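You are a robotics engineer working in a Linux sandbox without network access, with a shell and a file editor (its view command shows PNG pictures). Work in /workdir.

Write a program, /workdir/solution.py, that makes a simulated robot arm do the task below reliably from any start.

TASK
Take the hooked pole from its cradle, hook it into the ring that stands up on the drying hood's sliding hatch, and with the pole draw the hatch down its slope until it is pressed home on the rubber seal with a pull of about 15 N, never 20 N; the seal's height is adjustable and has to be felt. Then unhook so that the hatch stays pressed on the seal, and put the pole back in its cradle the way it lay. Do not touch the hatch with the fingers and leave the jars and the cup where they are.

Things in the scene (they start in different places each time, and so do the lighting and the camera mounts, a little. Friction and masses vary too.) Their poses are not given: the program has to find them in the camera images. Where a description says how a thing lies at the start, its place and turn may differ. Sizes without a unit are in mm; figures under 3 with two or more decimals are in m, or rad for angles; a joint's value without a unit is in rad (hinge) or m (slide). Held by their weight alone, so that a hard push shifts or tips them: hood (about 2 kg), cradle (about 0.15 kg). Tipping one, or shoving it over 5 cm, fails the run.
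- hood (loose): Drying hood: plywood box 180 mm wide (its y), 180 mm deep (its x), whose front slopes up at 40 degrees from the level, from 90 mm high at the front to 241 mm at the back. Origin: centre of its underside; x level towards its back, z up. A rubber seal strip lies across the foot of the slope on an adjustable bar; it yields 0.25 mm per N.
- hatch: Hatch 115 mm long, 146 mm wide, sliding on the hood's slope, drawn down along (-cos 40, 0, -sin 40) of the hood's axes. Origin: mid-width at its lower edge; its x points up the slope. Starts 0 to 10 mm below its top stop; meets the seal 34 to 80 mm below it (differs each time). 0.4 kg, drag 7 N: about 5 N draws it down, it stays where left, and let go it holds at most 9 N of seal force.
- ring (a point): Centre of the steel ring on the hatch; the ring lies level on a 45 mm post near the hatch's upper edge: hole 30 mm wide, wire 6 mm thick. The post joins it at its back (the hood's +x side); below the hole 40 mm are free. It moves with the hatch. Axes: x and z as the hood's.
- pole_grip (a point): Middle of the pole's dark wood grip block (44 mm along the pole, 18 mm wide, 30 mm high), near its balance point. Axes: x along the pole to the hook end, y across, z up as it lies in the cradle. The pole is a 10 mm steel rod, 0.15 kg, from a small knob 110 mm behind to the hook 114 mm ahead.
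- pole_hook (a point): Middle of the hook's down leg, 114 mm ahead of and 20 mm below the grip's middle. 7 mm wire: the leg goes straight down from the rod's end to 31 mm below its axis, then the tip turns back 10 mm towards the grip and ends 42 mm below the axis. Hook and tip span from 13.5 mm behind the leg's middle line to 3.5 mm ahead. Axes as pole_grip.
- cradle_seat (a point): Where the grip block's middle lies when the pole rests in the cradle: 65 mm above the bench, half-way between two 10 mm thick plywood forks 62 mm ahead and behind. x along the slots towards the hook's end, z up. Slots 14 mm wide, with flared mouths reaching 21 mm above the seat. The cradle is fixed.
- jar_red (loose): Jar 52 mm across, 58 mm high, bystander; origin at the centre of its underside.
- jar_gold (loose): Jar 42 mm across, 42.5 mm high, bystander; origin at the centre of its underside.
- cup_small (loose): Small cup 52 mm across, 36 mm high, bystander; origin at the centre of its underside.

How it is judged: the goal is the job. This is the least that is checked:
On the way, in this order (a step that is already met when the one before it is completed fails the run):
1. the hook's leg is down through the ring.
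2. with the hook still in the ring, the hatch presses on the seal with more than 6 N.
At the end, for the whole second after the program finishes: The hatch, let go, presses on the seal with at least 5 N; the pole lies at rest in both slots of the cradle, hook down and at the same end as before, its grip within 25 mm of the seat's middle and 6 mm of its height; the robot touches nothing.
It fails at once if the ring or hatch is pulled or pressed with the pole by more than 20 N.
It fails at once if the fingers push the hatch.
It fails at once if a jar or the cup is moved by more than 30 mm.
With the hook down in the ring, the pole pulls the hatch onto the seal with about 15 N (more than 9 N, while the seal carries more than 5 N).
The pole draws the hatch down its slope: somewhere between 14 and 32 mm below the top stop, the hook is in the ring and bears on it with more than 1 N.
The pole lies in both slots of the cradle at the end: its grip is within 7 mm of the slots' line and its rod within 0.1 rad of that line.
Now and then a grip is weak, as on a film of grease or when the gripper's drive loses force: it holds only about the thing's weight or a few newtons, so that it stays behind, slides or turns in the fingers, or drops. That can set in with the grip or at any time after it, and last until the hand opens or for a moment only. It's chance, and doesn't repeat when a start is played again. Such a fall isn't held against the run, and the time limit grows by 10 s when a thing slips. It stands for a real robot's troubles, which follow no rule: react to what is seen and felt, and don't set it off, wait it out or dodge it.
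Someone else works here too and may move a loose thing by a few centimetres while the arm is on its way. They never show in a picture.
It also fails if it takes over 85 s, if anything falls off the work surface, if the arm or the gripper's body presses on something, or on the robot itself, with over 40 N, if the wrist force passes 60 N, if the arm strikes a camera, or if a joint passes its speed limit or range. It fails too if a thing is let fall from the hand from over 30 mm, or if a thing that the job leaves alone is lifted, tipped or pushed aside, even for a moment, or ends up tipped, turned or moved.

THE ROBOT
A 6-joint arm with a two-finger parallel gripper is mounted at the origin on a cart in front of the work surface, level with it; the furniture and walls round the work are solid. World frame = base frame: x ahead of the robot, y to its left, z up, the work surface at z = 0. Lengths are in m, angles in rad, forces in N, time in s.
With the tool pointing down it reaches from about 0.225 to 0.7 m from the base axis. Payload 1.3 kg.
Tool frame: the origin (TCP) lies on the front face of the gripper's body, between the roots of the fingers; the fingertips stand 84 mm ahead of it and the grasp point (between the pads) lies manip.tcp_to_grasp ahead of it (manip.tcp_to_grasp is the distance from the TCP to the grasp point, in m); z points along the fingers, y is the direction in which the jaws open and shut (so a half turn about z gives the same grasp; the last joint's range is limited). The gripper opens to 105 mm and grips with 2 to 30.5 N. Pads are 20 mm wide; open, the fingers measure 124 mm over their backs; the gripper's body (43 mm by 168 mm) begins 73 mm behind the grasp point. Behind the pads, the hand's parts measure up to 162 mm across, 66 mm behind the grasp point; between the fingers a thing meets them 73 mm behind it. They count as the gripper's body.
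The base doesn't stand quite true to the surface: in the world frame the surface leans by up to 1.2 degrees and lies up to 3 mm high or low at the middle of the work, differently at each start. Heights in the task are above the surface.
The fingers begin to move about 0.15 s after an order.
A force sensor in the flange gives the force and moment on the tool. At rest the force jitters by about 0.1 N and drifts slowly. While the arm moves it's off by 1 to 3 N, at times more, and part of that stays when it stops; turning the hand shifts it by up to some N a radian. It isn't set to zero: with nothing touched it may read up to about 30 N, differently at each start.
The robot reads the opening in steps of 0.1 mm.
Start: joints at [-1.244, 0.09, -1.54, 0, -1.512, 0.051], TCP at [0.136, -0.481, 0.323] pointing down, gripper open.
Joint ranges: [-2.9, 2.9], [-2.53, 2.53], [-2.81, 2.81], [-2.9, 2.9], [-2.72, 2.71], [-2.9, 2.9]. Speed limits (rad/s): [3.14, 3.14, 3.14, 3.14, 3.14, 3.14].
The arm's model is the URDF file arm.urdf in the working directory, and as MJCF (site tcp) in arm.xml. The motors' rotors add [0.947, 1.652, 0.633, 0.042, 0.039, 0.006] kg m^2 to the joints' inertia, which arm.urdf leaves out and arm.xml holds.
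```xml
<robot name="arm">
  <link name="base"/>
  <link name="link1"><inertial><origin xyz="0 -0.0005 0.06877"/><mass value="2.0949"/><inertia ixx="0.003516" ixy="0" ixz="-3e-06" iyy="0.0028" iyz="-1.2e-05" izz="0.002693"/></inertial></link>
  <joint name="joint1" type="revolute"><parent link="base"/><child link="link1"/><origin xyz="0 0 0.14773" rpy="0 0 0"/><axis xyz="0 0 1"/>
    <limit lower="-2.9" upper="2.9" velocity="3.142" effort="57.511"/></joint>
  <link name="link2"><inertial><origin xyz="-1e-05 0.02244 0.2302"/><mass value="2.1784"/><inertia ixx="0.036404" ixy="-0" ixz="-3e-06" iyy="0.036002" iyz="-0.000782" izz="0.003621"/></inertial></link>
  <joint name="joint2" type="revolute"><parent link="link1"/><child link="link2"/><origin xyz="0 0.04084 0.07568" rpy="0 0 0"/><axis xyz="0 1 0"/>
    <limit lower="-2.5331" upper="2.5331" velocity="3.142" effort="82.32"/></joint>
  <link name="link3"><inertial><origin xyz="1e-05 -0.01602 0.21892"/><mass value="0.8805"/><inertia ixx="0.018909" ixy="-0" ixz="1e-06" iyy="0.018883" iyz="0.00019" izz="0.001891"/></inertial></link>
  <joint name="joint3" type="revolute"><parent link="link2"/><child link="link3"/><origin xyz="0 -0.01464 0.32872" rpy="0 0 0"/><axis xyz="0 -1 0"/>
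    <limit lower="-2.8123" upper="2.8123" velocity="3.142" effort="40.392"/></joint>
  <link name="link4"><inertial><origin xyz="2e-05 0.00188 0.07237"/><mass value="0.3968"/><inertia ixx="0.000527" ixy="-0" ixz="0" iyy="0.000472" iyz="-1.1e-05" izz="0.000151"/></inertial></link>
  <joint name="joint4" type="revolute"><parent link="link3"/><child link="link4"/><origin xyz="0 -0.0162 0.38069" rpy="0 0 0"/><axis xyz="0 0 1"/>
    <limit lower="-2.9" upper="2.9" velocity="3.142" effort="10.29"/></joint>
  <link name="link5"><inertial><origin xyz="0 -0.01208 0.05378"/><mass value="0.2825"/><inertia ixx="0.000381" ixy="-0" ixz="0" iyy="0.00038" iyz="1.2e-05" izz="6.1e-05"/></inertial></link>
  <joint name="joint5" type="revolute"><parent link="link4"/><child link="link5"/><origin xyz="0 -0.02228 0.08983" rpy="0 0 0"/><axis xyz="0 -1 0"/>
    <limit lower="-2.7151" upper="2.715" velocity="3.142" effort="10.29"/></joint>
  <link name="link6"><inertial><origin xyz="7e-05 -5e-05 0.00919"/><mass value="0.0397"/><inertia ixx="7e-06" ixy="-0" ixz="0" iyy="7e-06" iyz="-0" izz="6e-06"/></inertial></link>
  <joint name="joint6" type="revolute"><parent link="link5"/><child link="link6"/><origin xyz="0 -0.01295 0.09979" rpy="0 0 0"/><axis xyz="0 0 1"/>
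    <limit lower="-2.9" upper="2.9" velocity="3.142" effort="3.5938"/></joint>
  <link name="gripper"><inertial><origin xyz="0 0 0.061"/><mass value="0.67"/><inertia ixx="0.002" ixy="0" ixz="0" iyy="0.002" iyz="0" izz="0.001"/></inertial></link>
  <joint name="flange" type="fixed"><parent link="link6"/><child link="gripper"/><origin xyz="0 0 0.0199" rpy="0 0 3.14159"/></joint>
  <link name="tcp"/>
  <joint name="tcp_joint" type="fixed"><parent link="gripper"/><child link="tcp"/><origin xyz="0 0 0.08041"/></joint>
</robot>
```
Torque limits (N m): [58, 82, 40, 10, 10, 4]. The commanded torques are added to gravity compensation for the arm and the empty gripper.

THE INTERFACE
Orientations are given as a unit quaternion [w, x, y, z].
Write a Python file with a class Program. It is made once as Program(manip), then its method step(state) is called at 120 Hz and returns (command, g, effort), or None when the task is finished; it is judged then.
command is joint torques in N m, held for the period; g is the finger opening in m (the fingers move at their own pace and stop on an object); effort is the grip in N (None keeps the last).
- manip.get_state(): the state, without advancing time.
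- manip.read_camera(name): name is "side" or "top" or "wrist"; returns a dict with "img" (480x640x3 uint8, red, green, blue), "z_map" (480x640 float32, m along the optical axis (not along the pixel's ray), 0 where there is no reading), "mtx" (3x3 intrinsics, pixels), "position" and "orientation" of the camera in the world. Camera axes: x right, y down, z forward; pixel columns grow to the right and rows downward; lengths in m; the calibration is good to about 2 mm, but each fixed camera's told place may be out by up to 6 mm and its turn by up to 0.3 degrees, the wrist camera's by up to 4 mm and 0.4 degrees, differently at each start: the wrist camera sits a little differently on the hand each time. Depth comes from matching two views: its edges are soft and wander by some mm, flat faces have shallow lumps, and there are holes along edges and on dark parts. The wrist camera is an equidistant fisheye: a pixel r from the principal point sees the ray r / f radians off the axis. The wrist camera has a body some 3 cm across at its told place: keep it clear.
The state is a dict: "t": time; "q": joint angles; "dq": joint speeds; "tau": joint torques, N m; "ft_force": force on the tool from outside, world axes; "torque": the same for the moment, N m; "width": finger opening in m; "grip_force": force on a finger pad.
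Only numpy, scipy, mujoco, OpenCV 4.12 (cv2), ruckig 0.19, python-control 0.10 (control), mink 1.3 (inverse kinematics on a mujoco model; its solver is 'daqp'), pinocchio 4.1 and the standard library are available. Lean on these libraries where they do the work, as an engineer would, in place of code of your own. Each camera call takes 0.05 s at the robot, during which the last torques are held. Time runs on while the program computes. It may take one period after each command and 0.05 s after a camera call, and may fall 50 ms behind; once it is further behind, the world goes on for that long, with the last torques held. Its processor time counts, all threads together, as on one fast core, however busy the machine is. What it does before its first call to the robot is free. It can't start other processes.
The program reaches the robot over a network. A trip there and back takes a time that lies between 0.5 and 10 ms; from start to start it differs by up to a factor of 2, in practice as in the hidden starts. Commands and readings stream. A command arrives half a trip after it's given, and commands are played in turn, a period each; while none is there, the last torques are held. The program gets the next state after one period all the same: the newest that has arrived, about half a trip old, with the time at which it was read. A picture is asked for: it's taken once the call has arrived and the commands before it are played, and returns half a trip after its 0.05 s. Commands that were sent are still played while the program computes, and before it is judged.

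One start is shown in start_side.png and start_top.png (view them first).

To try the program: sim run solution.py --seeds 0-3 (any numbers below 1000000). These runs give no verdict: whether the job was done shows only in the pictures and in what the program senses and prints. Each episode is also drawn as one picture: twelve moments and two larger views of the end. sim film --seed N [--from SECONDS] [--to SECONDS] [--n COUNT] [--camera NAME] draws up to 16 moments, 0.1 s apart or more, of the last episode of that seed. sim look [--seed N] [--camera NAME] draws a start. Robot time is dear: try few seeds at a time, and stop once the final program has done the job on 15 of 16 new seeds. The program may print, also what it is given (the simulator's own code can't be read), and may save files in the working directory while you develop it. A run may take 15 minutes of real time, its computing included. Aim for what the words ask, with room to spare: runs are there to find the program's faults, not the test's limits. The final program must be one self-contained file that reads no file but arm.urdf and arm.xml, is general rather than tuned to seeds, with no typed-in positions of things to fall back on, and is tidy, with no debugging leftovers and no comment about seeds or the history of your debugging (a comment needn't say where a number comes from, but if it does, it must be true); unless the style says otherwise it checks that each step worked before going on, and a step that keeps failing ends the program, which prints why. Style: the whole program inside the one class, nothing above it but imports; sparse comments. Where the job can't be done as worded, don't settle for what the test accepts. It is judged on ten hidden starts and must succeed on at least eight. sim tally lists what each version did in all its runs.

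```bash
cd /workdir; ls -la; cat arm.xml; sim --help; nproc
```

View /workdir/start_side.png

View /workdir/start_top.png

```text
total 1048
drwxr-xr-x  3 agent agent   4096 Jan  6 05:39 .
drwxr-xr-x 23 root  root    4096 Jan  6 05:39 ..
-rw-r--r--  1 agent agent   3019 Jan  1  1970 arm.urdf
-rw-r--r--  1 agent agent   2062 Jan  1  1970 arm.xml
drwxr-xr-x  2 agent agent   4096 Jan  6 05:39 pics
-rw-r--r--  1 agent agent 591187 Jan  1  1970 start_side.png
-rw-r--r--  1 agent agent 457076 Jan  1  1970 start_top.png
<mujoco model="arm">
  <compiler angle="radian" eulerseq="XYZ"/>
  <worldbody>
    <body name="link1" pos="0 0 0.14773" euler="0 0 0">
      <joint name="joint1" axis="0 0 1" range="-2.9 2.9" armature="0.947"/>
      <inertial pos="0 -0.0005 0.06877" mass="2.0949" fullinertia="0.003516 0.0028 0.002693 0 -3e-06 -1.2e-05"/>
      <body name="link2" pos="0 0.04084 0.07568" euler="0 0 0">
        <joint name="joint2" axis="0 1 0" range="-2.5331 2.5331" armature="1.65"/>
        <inertial pos="-1e-05 0.02244 0.2302" mass="2.1784" fullinertia="0.036404 0.036002 0.003621 -0 -3e-06 -0.000782"/>
        <body name="link3" pos="0 -0.01464 0.32872" euler="0 0 0">
          <joint name="joint3" axis="0 -1 0" range="-2.8123 2.8123" armature="0.633"/>
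          <inertial pos="1e-05 -0.01602 0.21892" mass="0.8805" fullinertia="0.018909 0.018883 0.001891 -0 1e-06 0.00019"/>
          <body name="link4" pos="0 -0.0162 0.38069" euler="0 0 0">
            <joint name="joint4" axis="0 0 1" range="-2.9 2.9" armature="0.0417"/>
            <inertial pos="2e-05 0.00188 0.07237" mass="0.3968" fullinertia="0.000527 0.000472 0.000151 -0 0 -1.1e-05"/>
            <body name="link5" pos="0 -0.02228 0.08983" euler="0 0 0">
              <joint name="joint5" axis="0 -1 0" range="-2.7151 2.715" armature="0.0394"/>
              <inertial pos="0 -0.01208 0.05378" mass="0.2825" fullinertia="0.000381 0.00038 6.1e-05 -0 0 1.2e-05"/>
              <body name="link6" pos="0 -0.01295 0.09979" euler="0 0 0">
                <joint name="joint6" axis="0 0 1" range="-2.9 2.9" armature="0.00648"/>
                <inertial pos="7e-05 -5e-05 0.00919" mass="0.0397" fullinertia="7e-06 7e-06 6e-06 -0 0 -0"/>
                <body name="gripper" pos="0 0 0.0199" euler="0 0 3.14159">
                  <inertial pos="0 0 0.061" mass="0.67" diaginertia="0.002 0.002 0.001"/>
                  <site name="tcp" pos="0 0 0.08041"/>
                </body>
              </body>
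            </body>
          </body>
        </body>
      </body>
    </body>
  </worldbody>
</mujoco>usage: sim [-h] {run,look,film,tally} ...

positional arguments:
  {run,look,film,tally}

options:
  -h, --help            show this help message and exit
4
```

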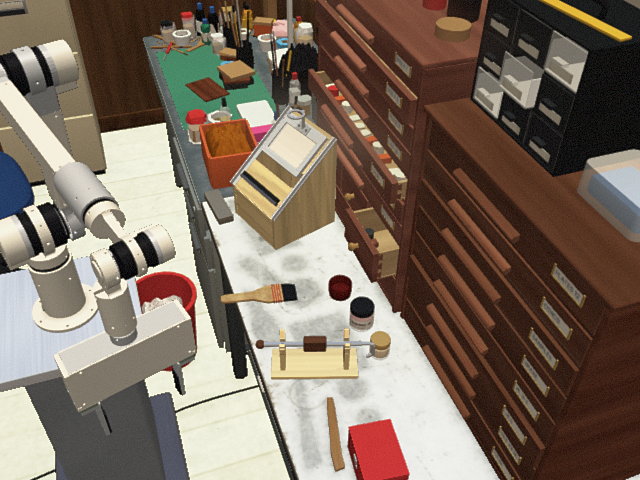

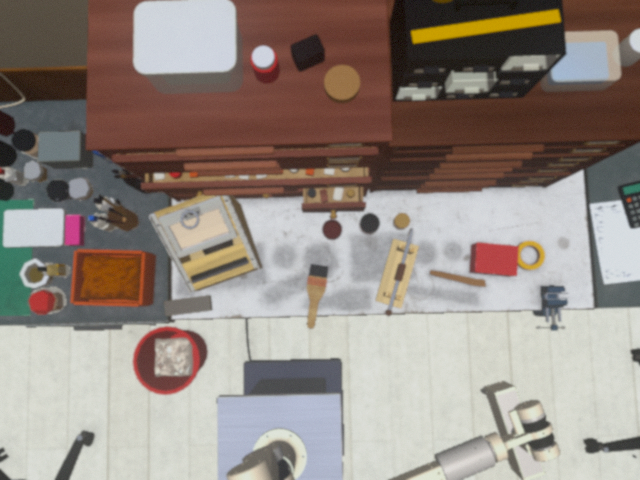

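```bash
cd /workdir; for c in run look film tally; do sim $c --help; done; ls pics; for s in 1 2 3; do sim look --seed $s; done; sim look --seed 1 --camera wrist; python3 -c "import matplotlib; print(matplotlib.__version__)"; python3 -V
```

```text
usage: sim run [-h] [--seeds SEEDS] [--film] program

positional arguments:
  program

options:
  -h, --help     show this help message and exit
  --seeds SEEDS
  --film
usage: sim look [-h] [--seed SEED] [--camera CAMERA]

options:
  -h, --help       show this help message and exit
  --seed SEED
  --camera CAMERA
usage: sim film [-h] [--seed SEED] [--from START] [--to STOP] [--n N]
                [--camera CAMERA]

options:
  -h, --help       show this help message and exit
  --seed SEED
  --from START
  --to STOP
  --n N
  --camera CAMERA
usage: sim tally [-h] [program]

positional arguments:
  program

options:
  -h, --help  show this help message and exit
picture: /workdir/pics/look_1.png
picture: /workdir/pics/look_2.png
picture: /workdir/pics/look_3.png
picture: /workdir/pics/look_4.png
3.11.2
Python 3.13.15
```

View /workdir/pics/look_1.png

View /workdir/pics/look_2.png

View /workdir/pics/look_3.png

View /workdir/pics/look_4.png

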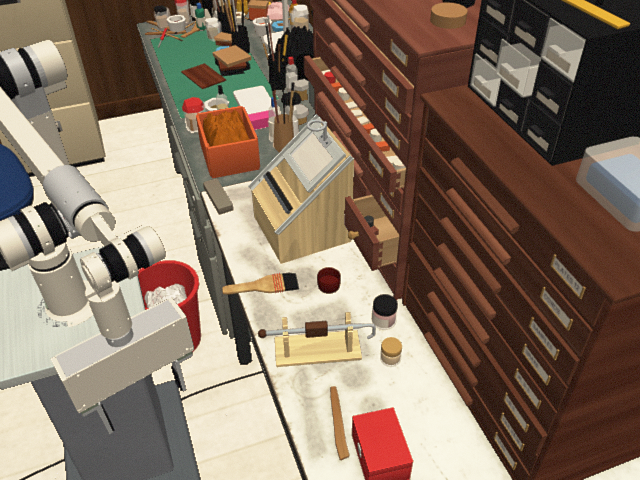

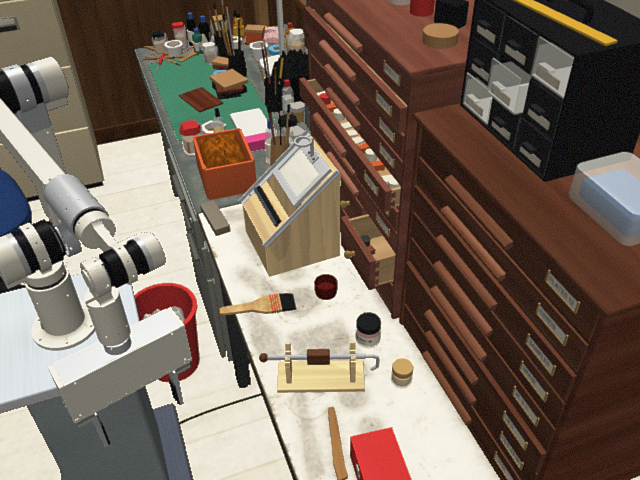

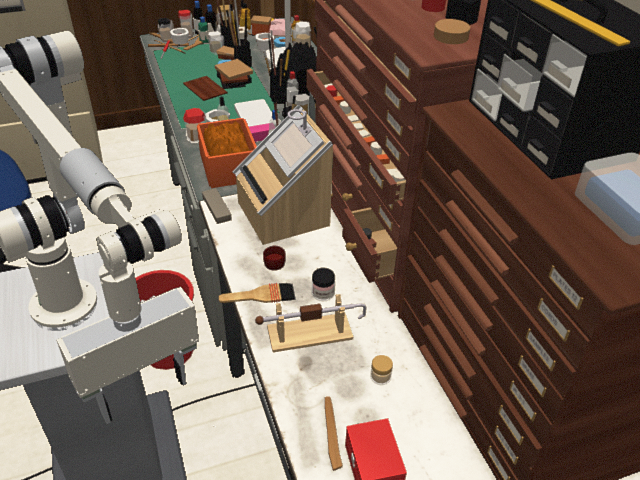

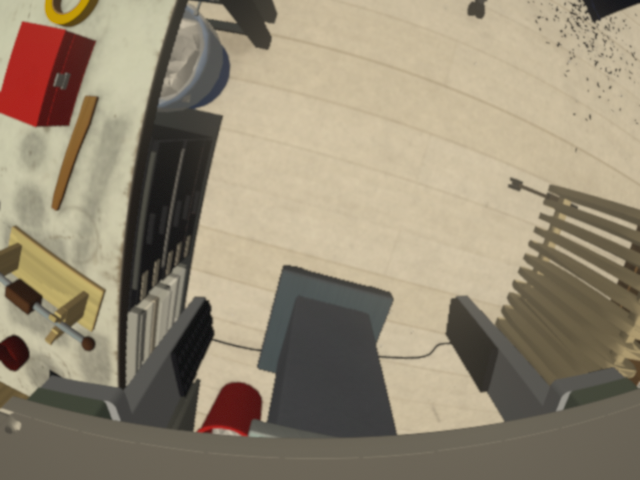

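```bash
cd /workdir; mkdir -p d; cat > grab.py <<'E'
import numpy as np, pickle, time, os
class Program:
    def __init__(s,m):
        s.m=m; print([a for a in dir(m) if not a.startswith('_')], m.tcp_to_grasp)
        st=m.get_state(); print(st)
        o={c:m.read_camera(c) for c in ('top','side','wrist')}
        o['st']=st
        n=len([f for f in os.listdir('/workdir/d') if f.startswith('g')])
        pickle.dump(o,open('/workdir/d/g_%d.pkl'%(time.time()*1000),'wb'))
        for c in ('top','side','wrist'): print(c,o[c]['mtx'].round(1).tolist(),o[c]['position'],o[c]['orientation'])
    def step(s,st): return None
E
sim run grab.py --seeds 0-7; ls d
```

```text
seed 0: ran (1.45 s)
  peaks (forces smoothed over 0.04 s; joint_speed as a share of its limit): {'wrist_N': 0.2, 'joint_speed': 0.0}
  printed:
    ['Unreachable', 'get_state', 'read_camera', 'tcp_to_grasp'] 0.0728
    {'t': 0.0, 'q': array([-1.24450297e+00,  9.09154539e-02, -1.54183624e+00,  1.17507370e-04,
           -1.51150115e+00,  5.04824137e-02]), 'dq': array([ 3.27793201e-04, -1.89622238e-04, -6.62138413e-04, -2.75231591e-04,
           -5.52771953e-04, -2.24714831e-05]), 'tau': array([-3.46850548e-02, -9.10063002e+00,  8.26911702e+00, -3.43228782e-01,
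            1.15907230e-02,  2.54690851e-03]), 'ft_force': array([  5.38207256,  10.18330993, -17.04677112]), 'torque': array([ 0.34671917, -0.02060291,  0.09838402]), 'grip_force': 0.0, 'width': 0.10506599999999999}
    top [[573.9, 0.0, 318.9], [0.0, 573.9, 229.3], [0.0, 0.0, 1.0]] [ 0.42346506 -0.13163015  1.49076163] [-0.03681501  0.70709119 -0.70552015  0.03013339]
    side [[649.4, 0.0, 321.4], [0.0, 649.4, 231.6], [0.0, 0.0, 1.0]] [ 0.18000198 -1.08505599  1.02390255] [-0.41676469  0.88959427 -0.17397201  0.06828596]
    wrist [[371.6, 0.0, 316.4], [0.0, 371.6, 244.1], [0.0, 0.0, 1.0]] [ 0.16550313 -0.54870886  0.3831273 ] [-0.01919387 -0.13572584  0.98033987  0.14192898]
seed 1: ran (1.45 s)
  peaks (forces smoothed over 0.04 s; joint_speed as a share of its limit): {'wrist_N': 0.19, 'joint_speed': 0.0}
  printed:
    ['Unreachable', 'get_state', 'read_camera', 'tcp_to_grasp'] 0.0728
    {'t': 0.0, 'q': array([-1.24450957e+00,  9.09255422e-02, -1.54184526e+00,  1.00341552e-04,
           -1.51149638e+00,  5.05041708e-02]), 'dq': array([-1.22843698e-04,  1.28489807e-04, -5.66429161e-04, -3.01271200e-05,
            7.12921734e-04,  5.46993466e-04]), 'tau': array([ 1.54505349e-01, -9.17217753e+00,  8.26030284e+00, -3.16422387e-01,
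            1.00226808e-02,  5.84746583e-03]), 'ft_force': array([ 1.47197393, -9.82286123, -4.39883828]), 'torque': array([ 0.03418031, -0.001014  ,  0.0314367 ]), 'grip_force': 0.0, 'width': 0.10506599999999999}
    top [[573.9, 0.0, 318.9], [0.0, 573.9, 229.3], [0.0, 0.0, 1.0]] [ 0.44730484 -0.12410069  1.48500774] [ 0.01652107 -0.70010037  0.71352606 -0.02161233]
    side [[649.4, 0.0, 321.4], [0.0, 649.4, 231.6], [0.0, 0.0, 1.0]] [ 0.21476157 -1.06744852  1.0612113 ] [-0.39529476  0.90115807 -0.16739657  0.06028734]
    wrist [[371.6, 0.0, 316.4], [0.0, 371.6, 244.1], [0.0, 0.0, 1.0]] [ 0.16548881 -0.5487138   0.3831294 ] [-0.01919708 -0.13571823  0.98034112  0.14192716]
seed 2: ran (1.45 s)
  peaks (forces smoothed over 0.04 s; joint_speed as a share of its limit): {'wrist_N': 0.18, 'joint_speed': 0.0}
  printed:
    ['Unreachable', 'get_state', 'read_camera', 'tcp_to_grasp'] 0.0728
    {'t': 0.0, 'q': array([-1.24448039e+00,  9.09228951e-02, -1.54184314e+00,  1.19186944e-04,
           -1.51150830e+00,  5.05105363e-02]), 'dq': array([-0.00020432, -0.00027904,  0.0004051 ,  0.00023283,  0.00039422,
           -0.00050102]), 'tau': array([-7.88077079e-02, -9.10092202e+00,  8.27117949e+00, -3.49429658e-01,
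            1.39713275e-02, -4.54563929e-03]), 'ft_force': array([ -0.40384335,  -3.6487234 , -14.65963351]), 'torque': array([ 0.06896605, -0.22260819,  0.05518961]), 'grip_force': 0.0, 'width': 0.10506599999999999}
    top [[573.9, 0.0, 318.9], [0.0, 573.9, 229.3], [0.0, 0.0, 1.0]] [ 0.40367636 -0.15422895  1.51112322] [ 0.04005185 -0.69551496  0.7168758  -0.02727422]
    side [[649.4, 0.0, 321.4], [0.0, 649.4, 231.6], [0.0, 0.0, 1.0]] [ 0.19863814 -1.08812551  1.03497612] [-0.42268358  0.88847014 -0.16463897  0.06966645]
    wrist [[371.6, 0.0, 316.4], [0.0, 371.6, 244.1], [0.0, 0.0, 1.0]] [ 0.16548926 -0.54871211  0.38313294] [-0.01919316 -0.13572764  0.98033953  0.14192967]
seed 3: ran (1.45 s)
  peaks (forces smoothed over 0.04 s; joint_speed as a share of its limit): {'wrist_N': 0.18, 'joint_speed': 0.0}
  printed:
    ['Unreachable', 'get_state', 'read_camera', 'tcp_to_grasp'] 0.0728
    {'t': 0.0, 'q': array([-1.24448032e+00,  9.09260336e-02, -1.54184596e+00,  1.23925497e-04,
           -1.51148355e+00,  5.04996872e-02]), 'dq': array([-3.11880637e-04,  3.39487799e-04,  6.10102750e-05,  3.62042228e-04,
           -1.22749195e-04, -3.48736402e-04]), 'tau': array([-1.88088433e-01, -9.23797883e+00,  8.24577360e+00, -3.59223291e-01,
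           -3.09173344e-04, -8.59014416e-04]), 'ft_force': array([4.84148587, 0.06602225, 0.61911332]), 'torque': array([-0.01335881, -0.06087526,  0.04674128]), 'grip_force': 0.0, 'width': 0.10506599999999999}
    top [[573.9, 0.0, 318.9], [0.0, 573.9, 229.3], [0.0, 0.0, 1.0]] [ 0.39436813 -0.14234248  1.50230307] [ 0.03774951 -0.70170801  0.71076775 -0.03146517]
    side [[649.4, 0.0, 321.4], [0.0, 649.4, 231.6], [0.0, 0.0, 1.0]] [ 0.15863682 -1.08209963  1.03148418] [-0.41148819  0.89474325 -0.14812776  0.0903889 ]
    wrist [[371.6, 0.0, 316.4], [0.0, 371.6, 244.1], [0.0, 0.0, 1.0]] [ 0.16550566 -0.54870831  0.38312822] [-0.01919033 -0.13573175  0.98033934  0.14192743]
seed 4: ran (1.45 s)
  peaks (forces smoothed over 0.04 s; joint_speed as a share of its limit): {'wrist_N': 0.18, 'joint_speed': 0.0}
  printed:
    ['Unreachable', 'get_state', 'read_camera', 'tcp_to_grasp'] 0.0728
    {'t': 0.0, 'q': array([-1.24450495e+00,  9.09275044e-02, -1.54184094e+00,  1.15289013e-04,
           -1.51149337e+00,  5.04991789e-02]), 'dq': array([-7.04004886e-05,  1.67917160e-04, -1.93497142e-04, -2.94779248e-04,
           -3.07330756e-04,  1.32317420e-04]), 'tau': array([ 1.21202942e-01, -9.22177961e+00,  8.24899971e+00, -3.19993025e-01,
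           -7.16795094e-03, -3.48844539e-03]), 'ft_force': array([-12.14631933,  -1.09366188,  -3.62937752]), 'torque': array([-0.05799625,  0.33337026,  0.11230056]), 'grip_force': 0.0, 'width': 0.10506599999999999}
    top [[573.9, 0.0, 318.9], [0.0, 573.9, 229.3], [0.0, 0.0, 1.0]] [ 0.44201567 -0.12130077  1.48415142] [ 0.02718942 -0.69507625  0.71761152 -0.0341093 ]
    side [[649.4, 0.0, 321.4], [0.0, 649.4, 231.6], [0.0, 0.0, 1.0]] [ 0.19967546 -1.0635815   1.06626128] [-0.40164227  0.89829143 -0.16139746  0.07554372]
    wrist [[371.6, 0.0, 316.4], [0.0, 371.6, 244.1], [0.0, 0.0, 1.0]] [ 0.16549205 -0.54871417  0.38312917] [-0.01919611 -0.13571945  0.98034104  0.1419267 ]
seed 5: ran (1.45 s)
  peaks (forces smoothed over 0.04 s; joint_speed as a share of its limit): {'wrist_N': 0.18, 'joint_speed': 0.0}
  printed:
    ['Unreachable', 'get_state', 'read_camera', 'tcp_to_grasp'] 0.0728
    {'t': 0.0, 'q': array([-1.24448958e+00,  9.09125823e-02, -1.54184858e+00,  1.04433830e-04,
           -1.51149787e+00,  5.04887608e-02]), 'dq': array([ 1.78464979e-04,  7.01746203e-04, -3.26348484e-04, -5.86363681e-04,
            1.91498869e-04, -3.76771866e-05]), 'tau': array([-5.98692403e-02, -9.07304363e+00,  8.27048598e+00, -3.40584262e-01,
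            1.24876629e-02,  2.96057241e-03]), 'ft_force': array([  2.26328513, -11.95323467,  -2.36144516]), 'torque': array([-0.8217427 , -0.08307393, -0.37944128]), 'grip_force': 0.0, 'width': 0.10506599999999999}
    top [[573.9, 0.0, 318.9], [0.0, 573.9, 229.3], [0.0, 0.0, 1.0]] [ 0.39856155 -0.15293     1.51045646] [ 0.04177677 -0.69866045  0.71352535 -0.03177821]
    side [[649.4, 0.0, 321.4], [0.0, 649.4, 231.6], [0.0, 0.0, 1.0]] [ 0.20956851 -1.09569403  1.02255835] [-0.42252841  0.8908633  -0.1553381   0.06084736]
    wrist [[371.6, 0.0, 316.4], [0.0, 371.6, 244.1], [0.0, 0.0, 1.0]] [ 0.1654913  -0.54871084  0.38313221] [-0.01919363 -0.13572672  0.98033963  0.14192979]
seed 6: ran (1.45 s)
  peaks (forces smoothed over 0.04 s; joint_speed as a share of its limit): {'wrist_N': 0.19, 'joint_speed': 0.0}
  printed:
    ['Unreachable', 'get_state', 'read_camera', 'tcp_to_grasp'] 0.0728
    {'t': 0.0, 'q': array([-1.24451532e+00,  9.09147338e-02, -1.54184602e+00,  1.05270202e-04,
           -1.51150928e+00,  5.05090442e-02]), 'dq': array([-3.50997802e-04,  5.75517973e-04,  3.90651562e-05, -3.46358020e-04,
           -2.18125679e-04,  1.80937074e-04]), 'tau': array([ 1.11500050e-01, -9.14808579e+00,  8.26305459e+00, -3.14042862e-01,
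            1.44731086e-02,  2.80266693e-03]), 'ft_force': array([-5.2491817 , 13.6025502 ,  1.50089759]), 'torque': array([ 0.42256248,  0.19491304, -0.37089095]), 'grip_force': 0.0, 'width': 0.10506599999999999}
    top [[573.9, 0.0, 318.9], [0.0, 573.9, 229.3], [0.0, 0.0, 1.0]] [ 0.42742164 -0.15014591  1.51267965] [-0.0290228   0.71520156 -0.69790305  0.02399452]
    side [[649.4, 0.0, 321.4], [0.0, 649.4, 231.6], [0.0, 0.0, 1.0]] [ 0.1973884  -1.08311299  1.06109333] [-0.41116775  0.89476685 -0.16020269  0.06832613]
    wrist [[371.6, 0.0, 316.4], [0.0, 371.6, 244.1], [0.0, 0.0, 1.0]] [ 0.16549107 -0.54871176  0.3831286 ] [-0.01919654 -0.13571991  0.98034078  0.14192802]
seed 7: ran (1.45 s)
  peaks (forces smoothed over 0.04 s; joint_speed as a share of its limit): {'wrist_N': 0.2, 'joint_speed': 0.0}
  printed:
    ['Unreachable', 'get_state', 'read_camera', 'tcp_to_grasp'] 0.0728
    {'t': 0.0, 'q': array([-1.24449295e+00,  9.09230809e-02, -1.54184940e+00,  1.05618155e-04,
           -1.51149771e+00,  5.04914747e-02]), 'dq': array([-2.58100341e-04,  3.79508508e-05,  2.65437457e-05,  5.47757982e-05,
            5.25716458e-04, -3.98473199e-04]), 'tau': array([-1.38903418e-01, -9.09512529e+00,  8.26552159e+00, -3.43355577e-01,
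            9.62318684e-03, -8.75283219e-03]), 'ft_force': array([ 2.86885165, -9.54369061,  1.03763191]), 'torque': array([-0.21623479, -0.08119557, -0.0947101 ]), 'grip_force': 0.0, 'width': 0.10506599999999999}
    top [[573.9, 0.0, 318.9], [0.0, 573.9, 229.3], [0.0, 0.0, 1.0]] [ 0.40958389 -0.13952284  1.47941467] [ 0.02561224 -0.70140376  0.71147398 -0.03437368]
    side [[649.4, 0.0, 321.4], [0.0, 649.4, 231.6], [0.0, 0.0, 1.0]] [ 0.17150354 -1.10939491  1.00749595] [-0.42664748  0.88870335 -0.14687662  0.08127441]
    wrist [[371.6, 0.0, 316.4], [0.0, 371.6, 244.1], [0.0, 0.0, 1.0]] [ 0.16549976 -0.54870667  0.38312855] [-0.01919187 -0.13572977  0.98033927  0.14192961]
8 run
g_1799214023371.pkl
g_1799214023460.pkl
g_1799214023464.pkl
g_1799214023991.pkl
g_1799214026898.pkl
g_1799214027054.pkl
g_1799214027150.pkl
g_1799214027471.pkl
```

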